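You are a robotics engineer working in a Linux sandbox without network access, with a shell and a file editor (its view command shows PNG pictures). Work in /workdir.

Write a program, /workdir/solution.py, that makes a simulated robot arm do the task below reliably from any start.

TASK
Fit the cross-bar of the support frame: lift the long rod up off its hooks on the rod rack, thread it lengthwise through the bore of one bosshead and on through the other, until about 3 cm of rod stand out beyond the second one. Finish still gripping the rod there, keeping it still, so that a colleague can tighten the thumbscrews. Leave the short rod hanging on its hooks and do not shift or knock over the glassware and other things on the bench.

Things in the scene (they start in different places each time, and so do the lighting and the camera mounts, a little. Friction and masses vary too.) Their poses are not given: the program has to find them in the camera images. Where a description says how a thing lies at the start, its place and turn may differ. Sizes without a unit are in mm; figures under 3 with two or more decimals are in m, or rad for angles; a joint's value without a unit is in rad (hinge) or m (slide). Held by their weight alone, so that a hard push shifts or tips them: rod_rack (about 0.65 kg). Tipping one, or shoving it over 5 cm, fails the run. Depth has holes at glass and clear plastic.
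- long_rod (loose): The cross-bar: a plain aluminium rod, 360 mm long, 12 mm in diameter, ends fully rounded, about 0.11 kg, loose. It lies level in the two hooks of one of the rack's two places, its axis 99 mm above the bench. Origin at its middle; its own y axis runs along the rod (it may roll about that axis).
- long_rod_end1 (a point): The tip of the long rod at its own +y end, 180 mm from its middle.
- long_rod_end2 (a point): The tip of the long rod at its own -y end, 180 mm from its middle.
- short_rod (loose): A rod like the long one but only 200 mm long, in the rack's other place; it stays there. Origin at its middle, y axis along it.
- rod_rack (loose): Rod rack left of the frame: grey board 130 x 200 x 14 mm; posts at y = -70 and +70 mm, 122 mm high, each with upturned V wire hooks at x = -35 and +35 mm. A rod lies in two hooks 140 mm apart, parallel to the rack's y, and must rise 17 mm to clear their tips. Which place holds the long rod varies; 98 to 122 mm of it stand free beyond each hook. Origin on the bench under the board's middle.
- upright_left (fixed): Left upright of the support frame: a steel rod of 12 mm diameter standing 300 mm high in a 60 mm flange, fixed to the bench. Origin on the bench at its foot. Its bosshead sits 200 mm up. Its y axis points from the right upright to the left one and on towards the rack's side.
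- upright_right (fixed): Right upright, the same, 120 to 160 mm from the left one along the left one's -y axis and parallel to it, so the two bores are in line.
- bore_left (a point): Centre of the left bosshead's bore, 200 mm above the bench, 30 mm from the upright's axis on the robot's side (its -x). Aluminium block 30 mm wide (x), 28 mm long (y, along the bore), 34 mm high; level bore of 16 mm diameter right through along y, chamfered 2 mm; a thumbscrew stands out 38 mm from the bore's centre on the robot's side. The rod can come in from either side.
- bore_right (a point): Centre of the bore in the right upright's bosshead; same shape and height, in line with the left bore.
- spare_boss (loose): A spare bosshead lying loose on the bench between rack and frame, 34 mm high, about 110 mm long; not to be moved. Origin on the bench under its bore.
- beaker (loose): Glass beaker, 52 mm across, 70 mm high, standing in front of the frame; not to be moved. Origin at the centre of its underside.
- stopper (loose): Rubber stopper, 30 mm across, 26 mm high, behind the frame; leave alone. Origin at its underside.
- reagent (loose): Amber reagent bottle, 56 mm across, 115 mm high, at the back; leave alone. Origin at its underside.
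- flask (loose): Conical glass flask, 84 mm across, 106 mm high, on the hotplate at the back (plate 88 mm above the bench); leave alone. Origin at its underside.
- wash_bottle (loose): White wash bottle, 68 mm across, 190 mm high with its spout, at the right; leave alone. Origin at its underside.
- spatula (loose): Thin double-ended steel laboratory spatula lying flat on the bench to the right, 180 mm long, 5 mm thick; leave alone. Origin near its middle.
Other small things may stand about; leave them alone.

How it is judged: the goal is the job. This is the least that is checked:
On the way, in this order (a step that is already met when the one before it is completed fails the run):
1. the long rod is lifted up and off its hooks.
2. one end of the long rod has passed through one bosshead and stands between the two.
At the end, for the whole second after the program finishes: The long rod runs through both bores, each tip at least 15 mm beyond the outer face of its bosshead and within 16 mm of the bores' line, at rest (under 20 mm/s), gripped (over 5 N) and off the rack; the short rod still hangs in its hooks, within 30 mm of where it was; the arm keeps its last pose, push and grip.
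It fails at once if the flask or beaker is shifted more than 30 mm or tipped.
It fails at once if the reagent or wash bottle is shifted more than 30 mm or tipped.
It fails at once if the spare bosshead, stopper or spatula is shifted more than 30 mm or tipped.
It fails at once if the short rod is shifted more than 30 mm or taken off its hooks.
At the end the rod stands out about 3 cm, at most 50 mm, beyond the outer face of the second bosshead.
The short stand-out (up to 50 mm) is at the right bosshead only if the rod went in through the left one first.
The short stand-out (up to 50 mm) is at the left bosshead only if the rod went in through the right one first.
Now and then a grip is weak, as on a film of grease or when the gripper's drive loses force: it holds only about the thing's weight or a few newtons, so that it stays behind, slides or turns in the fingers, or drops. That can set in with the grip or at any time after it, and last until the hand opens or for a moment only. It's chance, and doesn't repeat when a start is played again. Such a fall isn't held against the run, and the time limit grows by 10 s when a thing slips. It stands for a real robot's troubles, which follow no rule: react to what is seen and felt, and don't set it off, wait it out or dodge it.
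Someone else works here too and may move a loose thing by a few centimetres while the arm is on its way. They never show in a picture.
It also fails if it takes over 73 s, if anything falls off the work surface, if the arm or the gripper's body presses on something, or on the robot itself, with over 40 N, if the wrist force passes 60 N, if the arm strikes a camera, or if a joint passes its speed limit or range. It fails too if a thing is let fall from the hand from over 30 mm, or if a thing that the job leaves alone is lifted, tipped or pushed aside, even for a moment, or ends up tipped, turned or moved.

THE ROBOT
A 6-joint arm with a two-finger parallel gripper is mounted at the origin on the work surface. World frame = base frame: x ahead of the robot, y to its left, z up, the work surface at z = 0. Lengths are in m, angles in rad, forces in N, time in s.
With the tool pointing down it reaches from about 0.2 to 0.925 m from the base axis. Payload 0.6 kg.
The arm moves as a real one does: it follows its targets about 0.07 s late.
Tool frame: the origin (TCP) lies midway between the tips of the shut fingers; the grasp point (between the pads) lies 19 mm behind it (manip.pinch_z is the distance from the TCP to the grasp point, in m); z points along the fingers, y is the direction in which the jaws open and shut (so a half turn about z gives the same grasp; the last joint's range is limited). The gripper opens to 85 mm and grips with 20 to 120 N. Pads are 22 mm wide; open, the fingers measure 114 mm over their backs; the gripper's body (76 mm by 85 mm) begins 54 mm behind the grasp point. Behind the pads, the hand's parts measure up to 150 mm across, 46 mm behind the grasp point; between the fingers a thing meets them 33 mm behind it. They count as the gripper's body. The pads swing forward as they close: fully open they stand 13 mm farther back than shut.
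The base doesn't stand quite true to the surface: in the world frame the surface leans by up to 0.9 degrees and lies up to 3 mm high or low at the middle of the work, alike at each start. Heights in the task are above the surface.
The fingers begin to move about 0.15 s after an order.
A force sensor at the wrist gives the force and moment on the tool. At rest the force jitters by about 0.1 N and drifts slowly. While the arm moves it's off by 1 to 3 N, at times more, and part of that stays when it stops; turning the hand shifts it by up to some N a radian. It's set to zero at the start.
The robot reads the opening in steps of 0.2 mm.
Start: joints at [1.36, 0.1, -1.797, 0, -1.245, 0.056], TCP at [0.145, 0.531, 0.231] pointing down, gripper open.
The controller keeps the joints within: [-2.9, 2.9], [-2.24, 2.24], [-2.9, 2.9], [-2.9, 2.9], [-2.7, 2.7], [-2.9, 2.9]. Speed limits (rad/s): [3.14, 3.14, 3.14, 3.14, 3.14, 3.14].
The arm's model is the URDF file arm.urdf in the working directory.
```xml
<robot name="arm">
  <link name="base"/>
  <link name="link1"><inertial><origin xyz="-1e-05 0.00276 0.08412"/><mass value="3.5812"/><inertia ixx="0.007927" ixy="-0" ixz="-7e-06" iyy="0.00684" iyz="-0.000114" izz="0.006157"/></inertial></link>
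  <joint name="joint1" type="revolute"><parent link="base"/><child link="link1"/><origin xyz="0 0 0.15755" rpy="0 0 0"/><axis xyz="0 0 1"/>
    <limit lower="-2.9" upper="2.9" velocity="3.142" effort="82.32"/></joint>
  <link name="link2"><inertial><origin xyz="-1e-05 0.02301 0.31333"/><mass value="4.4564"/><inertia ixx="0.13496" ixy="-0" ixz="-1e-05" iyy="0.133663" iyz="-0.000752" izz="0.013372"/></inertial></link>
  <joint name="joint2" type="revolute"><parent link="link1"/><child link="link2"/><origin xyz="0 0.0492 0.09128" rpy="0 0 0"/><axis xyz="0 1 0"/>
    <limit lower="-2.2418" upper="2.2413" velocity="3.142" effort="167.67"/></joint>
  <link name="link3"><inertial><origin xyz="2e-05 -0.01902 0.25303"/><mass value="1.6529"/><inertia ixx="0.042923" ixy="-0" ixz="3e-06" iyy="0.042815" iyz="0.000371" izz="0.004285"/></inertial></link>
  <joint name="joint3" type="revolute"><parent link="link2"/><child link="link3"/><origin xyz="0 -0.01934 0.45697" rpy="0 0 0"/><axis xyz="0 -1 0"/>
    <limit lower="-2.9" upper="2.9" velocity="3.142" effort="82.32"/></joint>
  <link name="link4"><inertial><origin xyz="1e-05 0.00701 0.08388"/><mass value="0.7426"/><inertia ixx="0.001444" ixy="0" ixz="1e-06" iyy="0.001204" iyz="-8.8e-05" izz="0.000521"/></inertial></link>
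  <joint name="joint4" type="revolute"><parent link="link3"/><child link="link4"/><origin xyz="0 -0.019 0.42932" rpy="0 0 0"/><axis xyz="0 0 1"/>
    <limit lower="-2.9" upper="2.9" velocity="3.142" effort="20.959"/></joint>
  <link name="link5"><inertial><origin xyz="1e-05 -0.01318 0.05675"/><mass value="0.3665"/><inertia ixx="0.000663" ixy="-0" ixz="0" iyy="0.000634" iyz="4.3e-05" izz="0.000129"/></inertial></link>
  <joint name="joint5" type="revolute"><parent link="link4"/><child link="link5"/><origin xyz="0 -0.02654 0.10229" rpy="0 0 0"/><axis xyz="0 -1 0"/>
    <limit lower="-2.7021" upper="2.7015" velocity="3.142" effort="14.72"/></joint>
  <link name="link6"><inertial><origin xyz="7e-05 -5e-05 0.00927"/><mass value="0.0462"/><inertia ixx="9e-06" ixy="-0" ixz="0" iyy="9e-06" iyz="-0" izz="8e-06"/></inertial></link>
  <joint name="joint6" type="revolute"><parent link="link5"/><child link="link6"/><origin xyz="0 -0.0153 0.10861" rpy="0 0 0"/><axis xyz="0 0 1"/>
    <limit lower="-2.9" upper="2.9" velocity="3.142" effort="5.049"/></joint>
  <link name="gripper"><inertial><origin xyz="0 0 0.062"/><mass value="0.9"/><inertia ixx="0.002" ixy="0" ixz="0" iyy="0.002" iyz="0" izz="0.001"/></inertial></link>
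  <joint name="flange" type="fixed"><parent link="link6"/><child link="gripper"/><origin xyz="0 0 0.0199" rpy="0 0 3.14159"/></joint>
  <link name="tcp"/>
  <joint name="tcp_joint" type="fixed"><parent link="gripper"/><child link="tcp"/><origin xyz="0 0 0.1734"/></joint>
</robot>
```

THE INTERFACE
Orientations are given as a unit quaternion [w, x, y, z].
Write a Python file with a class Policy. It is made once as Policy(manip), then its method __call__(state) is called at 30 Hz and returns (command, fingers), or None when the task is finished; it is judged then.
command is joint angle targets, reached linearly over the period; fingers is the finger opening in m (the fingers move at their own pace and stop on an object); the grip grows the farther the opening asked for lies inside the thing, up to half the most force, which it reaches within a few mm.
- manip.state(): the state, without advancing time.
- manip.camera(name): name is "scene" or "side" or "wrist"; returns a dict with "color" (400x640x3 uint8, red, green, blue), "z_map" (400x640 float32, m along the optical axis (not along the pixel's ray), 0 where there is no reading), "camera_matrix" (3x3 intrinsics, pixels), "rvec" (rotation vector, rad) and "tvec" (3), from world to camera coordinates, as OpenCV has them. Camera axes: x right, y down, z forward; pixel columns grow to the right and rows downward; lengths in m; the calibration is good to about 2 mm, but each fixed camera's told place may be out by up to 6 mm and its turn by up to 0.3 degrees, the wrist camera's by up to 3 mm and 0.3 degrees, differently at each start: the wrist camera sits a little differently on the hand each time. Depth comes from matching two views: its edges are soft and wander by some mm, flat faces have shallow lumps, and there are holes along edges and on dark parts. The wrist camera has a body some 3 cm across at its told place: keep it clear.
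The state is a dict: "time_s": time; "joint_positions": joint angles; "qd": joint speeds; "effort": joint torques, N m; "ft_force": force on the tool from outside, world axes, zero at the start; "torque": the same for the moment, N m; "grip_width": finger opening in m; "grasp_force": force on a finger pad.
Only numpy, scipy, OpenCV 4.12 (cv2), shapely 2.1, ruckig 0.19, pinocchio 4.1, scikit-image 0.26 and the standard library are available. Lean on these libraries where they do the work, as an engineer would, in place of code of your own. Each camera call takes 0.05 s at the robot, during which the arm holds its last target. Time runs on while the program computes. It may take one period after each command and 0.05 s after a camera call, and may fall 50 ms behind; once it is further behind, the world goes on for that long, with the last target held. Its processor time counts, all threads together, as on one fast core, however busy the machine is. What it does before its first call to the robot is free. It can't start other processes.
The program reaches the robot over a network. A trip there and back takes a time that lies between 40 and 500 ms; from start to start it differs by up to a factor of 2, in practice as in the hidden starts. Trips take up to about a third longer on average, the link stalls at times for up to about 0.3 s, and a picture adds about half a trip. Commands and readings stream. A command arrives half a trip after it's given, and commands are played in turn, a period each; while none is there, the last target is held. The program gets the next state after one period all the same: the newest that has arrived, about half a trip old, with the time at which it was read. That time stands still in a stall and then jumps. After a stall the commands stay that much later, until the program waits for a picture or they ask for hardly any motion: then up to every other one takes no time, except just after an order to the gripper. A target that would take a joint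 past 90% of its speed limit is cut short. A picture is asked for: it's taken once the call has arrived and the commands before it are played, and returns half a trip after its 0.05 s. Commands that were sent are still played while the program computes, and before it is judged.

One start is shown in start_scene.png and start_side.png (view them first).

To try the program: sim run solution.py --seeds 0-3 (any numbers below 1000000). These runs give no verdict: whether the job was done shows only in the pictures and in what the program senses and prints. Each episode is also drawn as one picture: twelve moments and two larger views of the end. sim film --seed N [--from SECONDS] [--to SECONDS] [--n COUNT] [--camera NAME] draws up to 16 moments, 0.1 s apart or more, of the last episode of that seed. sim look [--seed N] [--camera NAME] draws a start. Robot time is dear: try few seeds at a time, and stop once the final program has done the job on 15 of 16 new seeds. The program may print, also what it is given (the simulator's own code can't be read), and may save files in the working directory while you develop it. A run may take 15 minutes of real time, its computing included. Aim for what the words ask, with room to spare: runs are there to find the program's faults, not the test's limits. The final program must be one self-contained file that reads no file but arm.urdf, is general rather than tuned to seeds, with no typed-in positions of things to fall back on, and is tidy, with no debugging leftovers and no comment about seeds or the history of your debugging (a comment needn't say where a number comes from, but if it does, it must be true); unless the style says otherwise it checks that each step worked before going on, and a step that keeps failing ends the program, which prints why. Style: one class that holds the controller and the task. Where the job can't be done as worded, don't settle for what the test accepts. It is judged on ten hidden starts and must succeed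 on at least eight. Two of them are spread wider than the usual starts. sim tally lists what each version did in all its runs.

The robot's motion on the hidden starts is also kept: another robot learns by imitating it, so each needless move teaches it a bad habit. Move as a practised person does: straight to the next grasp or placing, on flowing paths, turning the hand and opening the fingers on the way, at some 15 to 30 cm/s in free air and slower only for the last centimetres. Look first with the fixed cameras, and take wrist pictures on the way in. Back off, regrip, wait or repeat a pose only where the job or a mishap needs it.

View /workdir/start_scene.png

View /workdir/start_side.png

```bash
cd /workdir; ls -la; sim --help; sim run --help; sim look --help; sim film --help; nproc; python -V
```

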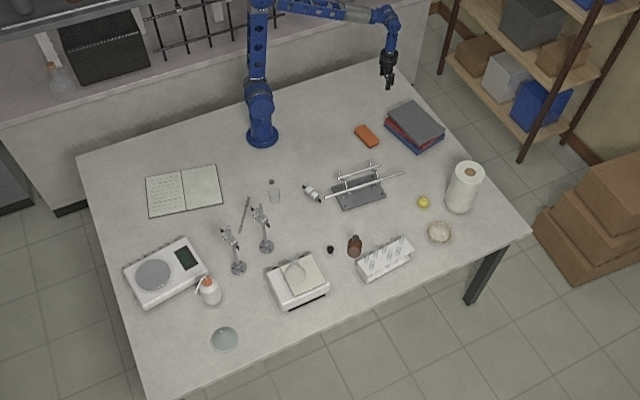

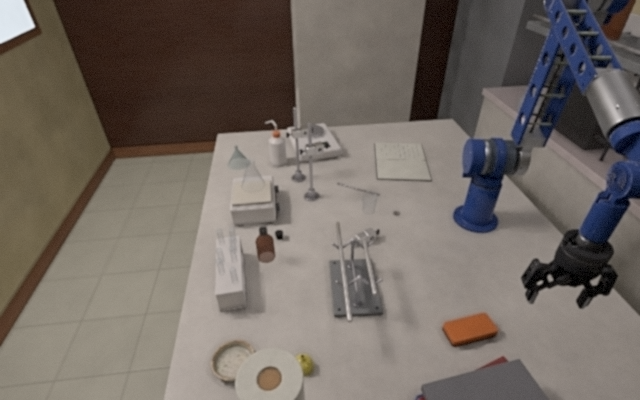

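```text
total 680
drwxr-xr-x  3 agent agent   4096 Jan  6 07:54 .
drwxr-xr-x 23 root  root    4096 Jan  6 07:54 ..
-rw-r--r--  1 agent agent   3026 Jan  1  1970 arm.urdf
drwxr-xr-x  2 agent agent   4096 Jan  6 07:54 pics
-rw-r--r--  1 agent agent 353924 Jan  1  1970 start_scene.png
-rw-r--r--  1 agent agent 323254 Jan  1  1970 start_side.png
usage: sim [-h] {run,look,film,tally} ...

positional arguments:
  {run,look,film,tally}

options:
  -h, --help            show this help message and exit
usage: sim run [-h] [--seeds SEEDS] [--film] program

positional arguments:
  program

options:
  -h, --help     show this help message and exit
  --seeds SEEDS
  --film
usage: sim look [-h] [--seed SEED] [--camera CAMERA]

options:
  -h, --help       show this help message and exit
  --seed SEED
  --camera CAMERA
usage: sim film [-h] [--seed SEED] [--from START] [--to STOP] [--n N]
                [--camera CAMERA]

options:
  -h, --help       show this help message and exit
  --seed SEED
  --from START
  --to STOP
  --n N
  --camera CAMERA
4
Python 3.13.15
```

```bash
cd /workdir; cat arm.urdf | head -5; mkdir -p dev; cat > dev/cap.py <<'E'
import numpy as np, pickle, time, os
class Policy:
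    def __init__(s, m):
        s.m=m
        print([a for a in dir(m) if not a.startswith('_')], m.pinch_z)
        st=m.state(); print(st)
        d={}
        for n in ['scene','side','wrist']:
            d[n]=m.camera(n); print(n, m.state()['time_s'])
        d['scene2']=m.camera('scene')
        d['st']=st
        k=len([f for f in os.listdir('/workdir/dev') if f.startswith('cap_')])
        pickle.dump(d,open(f'/workdir/dev/cap_{time.time():.2f}.pkl','wb'))
    def __call__(s,st):
        print(st['time_s'])
        return None
E
sim run dev/cap.py --seeds 0-3; ls dev pics
```

```text
<robot name="arm">
  <link name="base"/>
  <link name="link1"><inertial><origin xyz="-1e-05 0.00276 0.08412"/><mass value="3.5812"/><inertia ixx="0.007927" ixy="-0" ixz="-7e-06" iyy="0.00684" iyz="-0.000114" izz="0.006157"/></inertial></link>
  <joint name="joint1" type="revolute"><parent link="base"/><child link="link1"/><origin xyz="0 0 0.15755" rpy="0 0 0"/><axis xyz="0 0 1"/>
    <limit lower="-2.9" upper="2.9" velocity="3.142" effort="82.32"/></joint>
seed 0: ran (2.17 s)
  peaks (forces smoothed over 0.04 s; joint_speed as a share of its limit): {'wrist_N': 0.01, 'joint_speed': 0.0}
  printed:
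    ['Unreachable', 'camera', 'pinch_z', 'state'] 0.0187
    {'time_s': 0.0, 'joint_positions': array([ 1.36040544e+00,  9.98097009e-02, -1.79711330e+00,  6.88229665e-05,
           -1.24474033e+00,  5.63921525e-02]), 'qd': array([ 0.00045842, -0.00040095, -0.00028929, -0.00015564, -0.00198915,
           -0.00037035]), 'effort': array([-1.50034118e-01, -1.91790534e+01,  1.47753552e+01, -4.91980936e-01,
            1.12460007e-03,  1.08716320e-02]), 'ft_force': array([0., 0., 0.]), 'torque': array([-3.26394619e-05, -4.59247656e-04,  2.77803683e-04]), 'grasp_force': 0.0, 'grip_width': 0.085312}
    scene 0.1583
    side 0.375
    wrist 0.575
    0.8
seed 1: ran (2.23 s)
  peaks (forces smoothed over 0.04 s; joint_speed as a share of its limit): {'wrist_N': 0.01, 'joint_speed': 0.0}
  printed:
    ['Unreachable', 'camera', 'pinch_z', 'state'] 0.0187
    {'time_s': 0.0, 'joint_positions': array([ 1.36040912e+00,  9.98130710e-02, -1.79711843e+00,  6.51626324e-05,
           -1.24473929e+00,  5.64018791e-02]), 'qd': array([-1.87264168e-04,  5.42137978e-05, -1.51573929e-04,  1.94101702e-04,
           -1.92423861e-04,  4.44348058e-04]), 'effort': array([ -0.14414817, -19.21464563,  14.78878896,  -0.48795007,
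             0.03111807,   0.02529059]), 'ft_force': array([0., 0., 0.]), 'torque': array([0.00532294, 0.00354842, 0.00200574]), 'grasp_force': 0.0, 'grip_width': 0.085312}
    scene 0.175
    side 0.3917
    wrist 0.6083
    0.85
seed 2: ran (2.23 s)
  peaks (forces smoothed over 0.04 s; joint_speed as a share of its limit): {'wrist_N': 0.01, 'joint_speed': 0.0}
  printed:
    ['Unreachable', 'camera', 'pinch_z', 'state'] 0.0187
    {'time_s': 0.0, 'joint_positions': array([ 1.36041407e+00,  9.98131968e-02, -1.79711606e+00,  6.84800497e-05,
           -1.24474329e+00,  5.64048293e-02]), 'qd': array([-0.0003037 , -0.00052875,  0.00123951,  0.00056985, -0.00064485,
           -0.00105691]), 'effort': array([-1.49936612e-01, -1.92385712e+01,  1.47742945e+01, -4.92522030e-01,
            3.58746598e-03, -1.95370283e-02]), 'ft_force': array([0., 0., 0.]), 'torque': array([-8.17131909e-05,  7.73307103e-04,  5.83145823e-04]), 'grasp_force': 0.0, 'grip_width': 0.085312}
    scene 0.2333
    side 0.4417
    wrist 0.6667
    0.8833
seed 3: ran (2.27 s)
  peaks (forces smoothed over 0.04 s; joint_speed as a share of its limit): {'wrist_N': 0.01, 'joint_speed': 0.0}
  printed:
    ['Unreachable', 'camera', 'pinch_z', 'state'] 0.0187
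    {'time_s': 0.0, 'joint_positions': array([ 1.36041050e+00,  9.98125352e-02, -1.79711974e+00,  6.80621523e-05,
           -1.24473434e+00,  5.63999415e-02]), 'qd': array([-0.00045747,  0.00035614,  0.00074794,  0.00075571, -0.00139507,
           -0.00083765]), 'effort': array([-1.72653964e-01, -1.92787684e+01,  1.47681796e+01, -4.62070838e-01,
            1.63957115e-02, -3.87776692e-03]), 'ft_force': array([0., 0., 0.]), 'torque': array([-0.00419046,  0.00065634,  0.00319449]), 'grasp_force': 0.0, 'grip_width': 0.085312}
    scene 0.175
    side 0.3917
    wrist 0.6417
    0.9083
4 run
dev:
cap.py
cap_1799222173.45.pkl
cap_1799222173.47.pkl
cap_1799222173.51.pkl
cap_1799222173.60.pkl

pics:
```

```bash
cd /workdir; cat > dev/v.py <<'E'
import pickle,glob,numpy as np,cv2
np.set_printoptions(precision=4,suppress=True)
for i,f in enumerate(sorted(glob.glob('dev/cap_*.pkl'))):
    d=pickle.load(open(f,'rb'))
    rows=[]
    for n in ['scene','side','wrist']:
        c=d[n];R=cv2.Rodrigues(np.array(c['rvec']))[0];p=-R.T@np.array(c['tvec']).ravel()
        print(i,n,p,c['camera_matrix'].ravel()[[0,2,4,5]],R[2], R[0])
        z=c['z_map'];v,u=np.indices(z.shape);K=c['camera_matrix']
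        P=np.stack([(u-K[0,2])/K[0,0]*z,(v-K[1,2])/K[1,1]*z,z],-1)@R+p
        h=cv2.applyColorMap(np.clip((P[...,2]+.02)/.32*255,0,255).astype('u1'),cv2.COLORMAP_TURBO);h[z==0]=0
        rows.append(np.hstack([c['color'][...,::-1],h]))
    cv2.imwrite(f'dev/o{i}.png',np.vstack(rows))
E
python dev/v.py
```

View /workdir/dev/o0.png

View /workdir/dev/o2.png

```text
0 scene [ 1.6082 -0.5232  1.8344] [530.1236 319.7179 530.1236 203.9415] [-0.5141  0.2577 -0.8181] [ 0.458   0.8889 -0.0078]
0 side [0.6411 0.9412 0.8473] [379.7477 322.4654 379.7477 205.4503] [-0.0785 -0.7914 -0.6062] [-0.996   0.0885  0.0135]
0 wrist [0.1756 0.6033 0.3734] [437.1948 308.6771 437.1948 203.7836] [-0.0815 -0.2971 -0.9514] [ 0.9646 -0.2636 -0.0004]
1 scene [ 1.589  -0.5295  1.8488] [530.1236 319.7179 530.1236 203.9415] [-0.5113  0.2657 -0.8173] [0.452  0.892  0.0071]
1 side [0.6449 0.9233 0.8109] [379.7477 322.4654 379.7477 205.4503] [-0.0975 -0.7992 -0.5932] [-0.9945  0.1007  0.0278]
1 wrist [0.1756 0.6033 0.3734] [437.1948 308.6771 437.1948 203.7836] [-0.0815 -0.2971 -0.9514] [ 0.9646 -0.2636 -0.0004]
2 scene [ 1.6074 -0.5387  1.8355] [530.1236 319.7179 530.1236 203.9415] [-0.5126  0.2602 -0.8183] [ 0.453   0.8915 -0.0003]
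2 side [0.6244 0.9472 0.812 ] [379.7477 322.4654 379.7477 205.4503] [-0.0924 -0.8156 -0.5711] [-0.9948  0.1006  0.0173]
2 wrist [0.1756 0.6033 0.3734] [437.1948 308.6771 437.1948 203.7836] [-0.0815 -0.2971 -0.9514] [ 0.9646 -0.2636 -0.0004]
3 scene [ 1.5914 -0.5505  1.8102] [530.1236 319.7179 530.1236 203.9415] [-0.5144  0.2815 -0.81  ] [0.4672 0.8841 0.0105]
3 side [0.6446 0.9375 0.8255] [379.7477 322.4654 379.7477 205.4503] [-0.1001 -0.7941 -0.5995] [-0.9914  0.1303 -0.0071]
3 wrist [0.1756 0.6033 0.3734] [437.1948 308.6771 437.1948 203.7836] [-0.0815 -0.2971 -0.9514] [ 0.9646 -0.2636 -0.0004]
```

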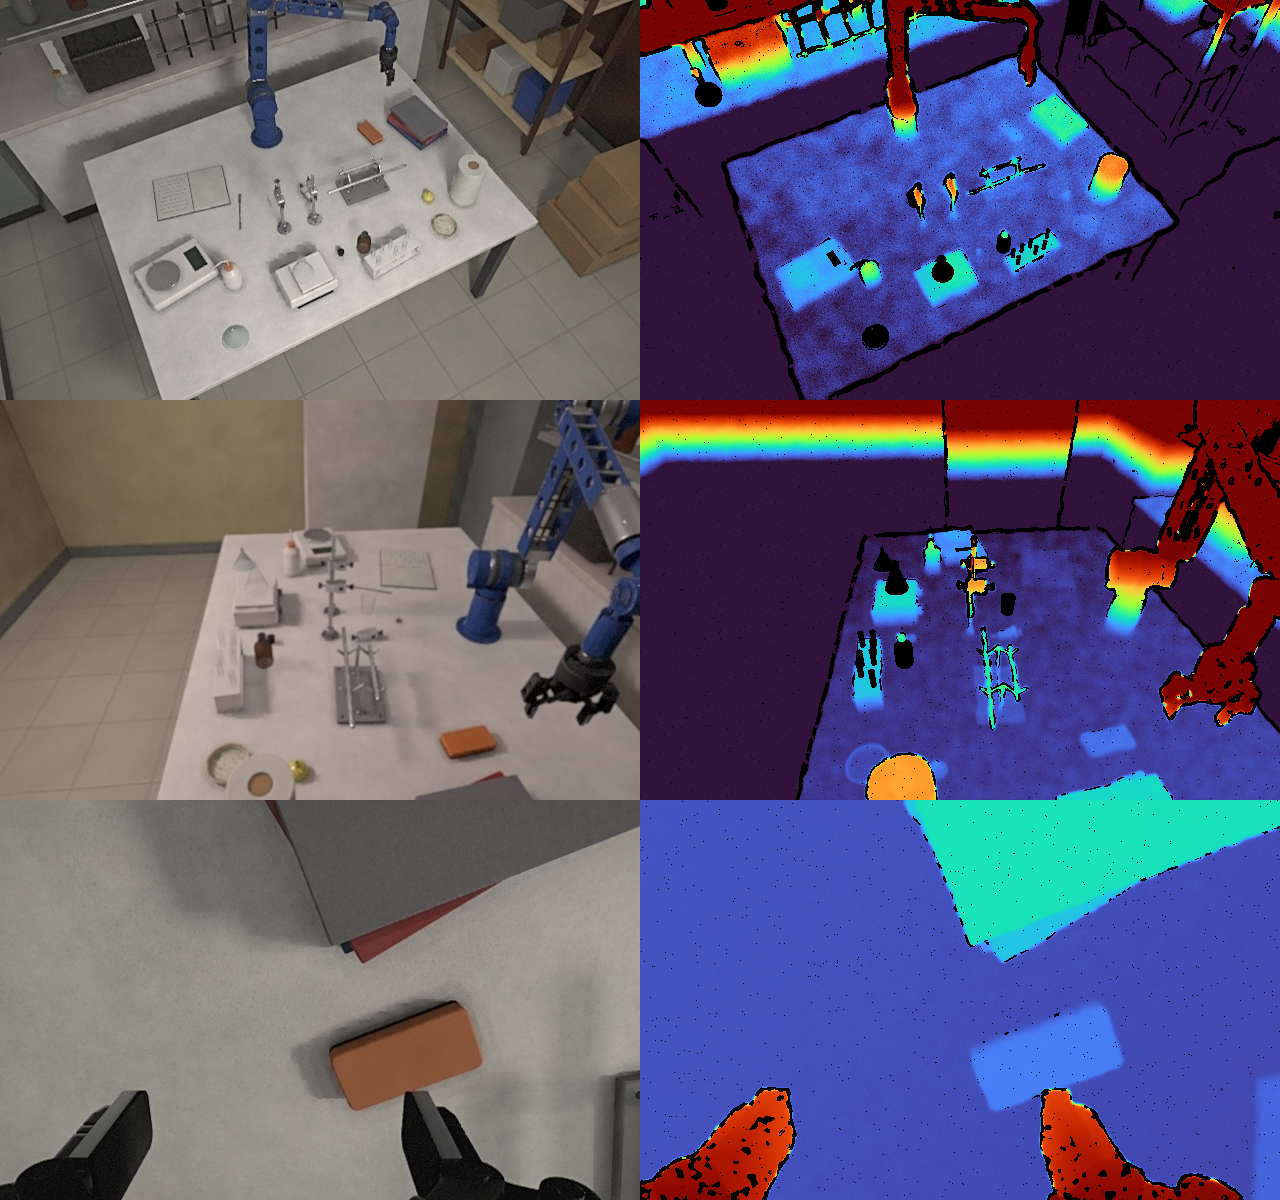

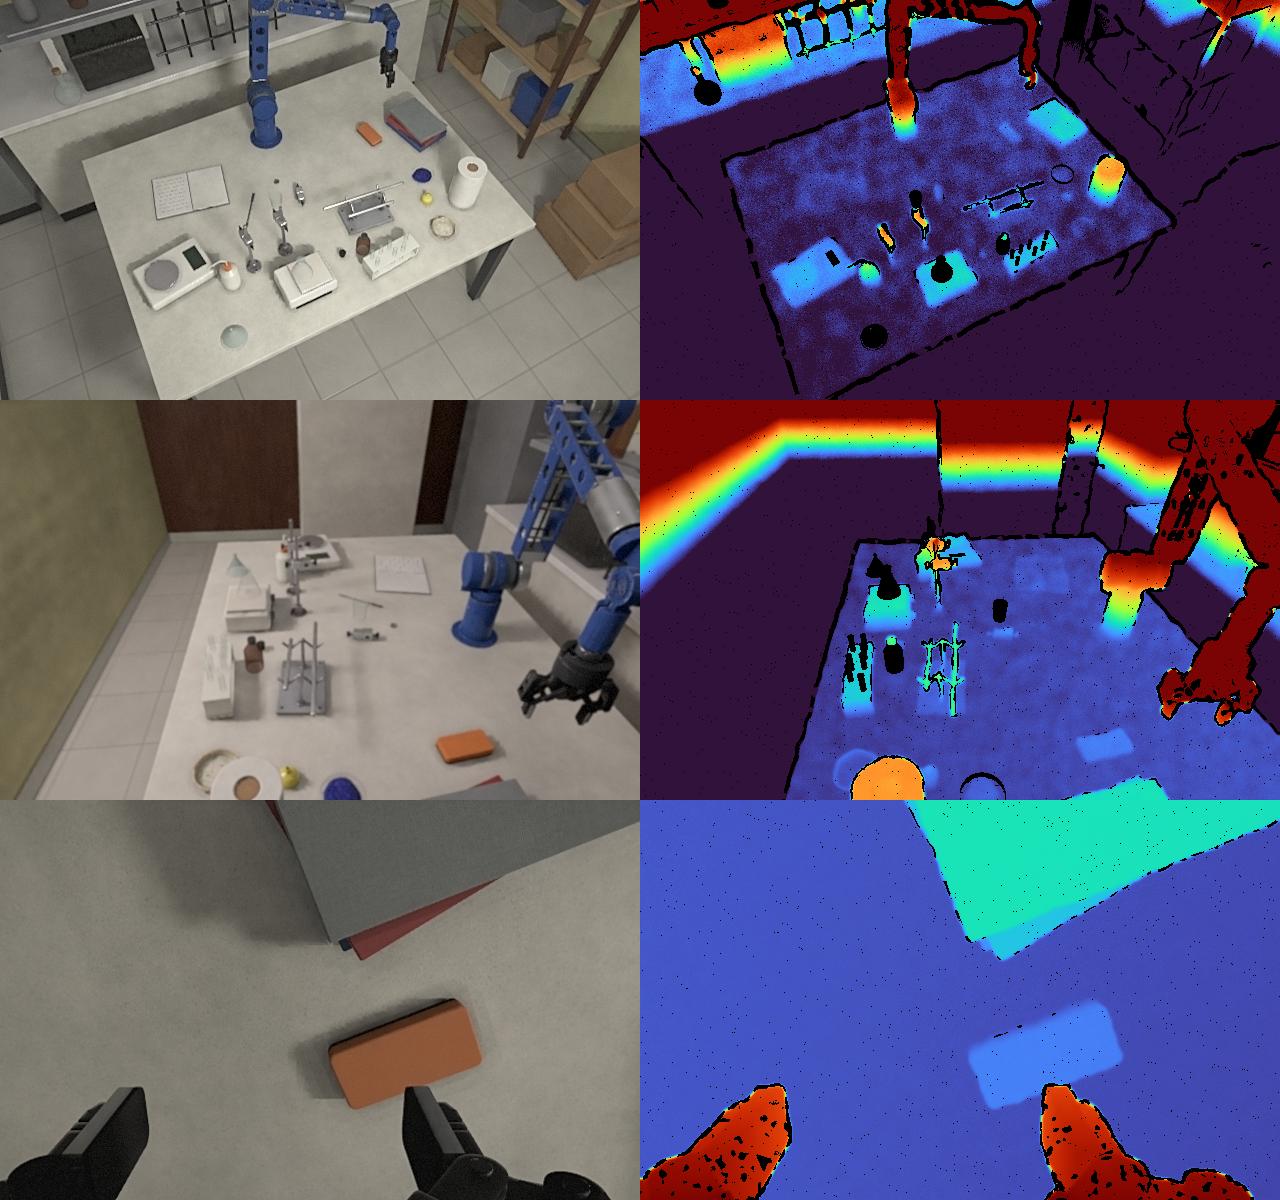

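```bash
cd /workdir; cat > dev/u.py <<'E'
import pickle,glob,numpy as np,cv2
np.set_printoptions(precision=4,suppress=True,linewidth=160)
def cloud(c):
    R=cv2.Rodrigues(np.array(c['rvec']))[0];p=-R.T@np.array(c['tvec']).ravel()
    z=c['z_map'];v,u=np.indices(z.shape);K=c['camera_matrix']
    return np.stack([(u-K[0,2])/K[0,0]*z,(v-K[1,2])/K[1,1]*z,z],-1)@R+p, z>0
def plane(P):
    Q=P[(abs(P[:,2])<.03)&(P[:,0]>.2)&(P[:,0]<.9)&(abs(P[:,1])<.6)]
    k=np.ones(len(Q),bool)
    for t in [.015,.01,.006,.006]:
        A=np.c_[Q[:,:2],np.ones(len(Q))];w=np.linalg.lstsq(A[k],Q[k,2],rcond=None)[0];r=Q[:,2]-A@w;k=abs(r)<t
    return w,r[k].std()
E
cat > dev/v2.py <<'E'
from u import *
ims=[]
for i,f in enumerate(sorted(glob.glob('dev/cap_*.pkl'))):
    d=pickle.load(open(f,'rb'));row=[]
    for n in ['scene','side']:
        P,ok=cloud(d[n]);P=P[ok];w,s=plane(P);print(i,n,w,s)
        h=P[:,2]-P[:,:2]@w[:2]-w[2]
        k=(h>.05)&(h<.35)&(P[:,0]>.25)&(P[:,0]<.95)&(abs(P[:,1]-.1)<.6)
        im=np.zeros((350,800,3),'u1');Q=P[k];hh=h[k];o=np.argsort(hh)
        col=cv2.applyColorMap(np.clip((hh-.03)/.3*255,0,255).astype('u1')[:,None],cv2.COLORMAP_TURBO)[:,0]
        for j in o: cv2.circle(im,(int((Q[j,1]+.5)*666),int((Q[j,0]-.3)*666)),1,col[j].tolist(),-1)
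        im[0]=255;im[:,0]=255
        row.append(im)
    ims.append(np.hstack(row))
cv2.imwrite('dev/o.png',np.vstack(ims))
E
python dev/v2.py
```

View /workdir/dev/o.png

```text
0 scene [-0.012   0.0167  0.012 ] 0.003299041365154965
0 side [-0.0037  0.0111 -0.0048] 0.0023305233685093985
1 scene [-0.0108  0.0144  0.0147] 0.0033030911076270923
1 side [-0.0146  0.0117  0.0054] 0.0022385235952188175
2 scene [-0.0074  0.0079 -0.0056] 0.003312809976790314
2 side [-0.0093  0.0031  0.0063] 0.002323917327021736
3 scene [-0.0092  0.0116  0.0013] 0.0032921181388441603
3 side [-0.0126  0.0067  0.0054] 0.0022839853798731877
```

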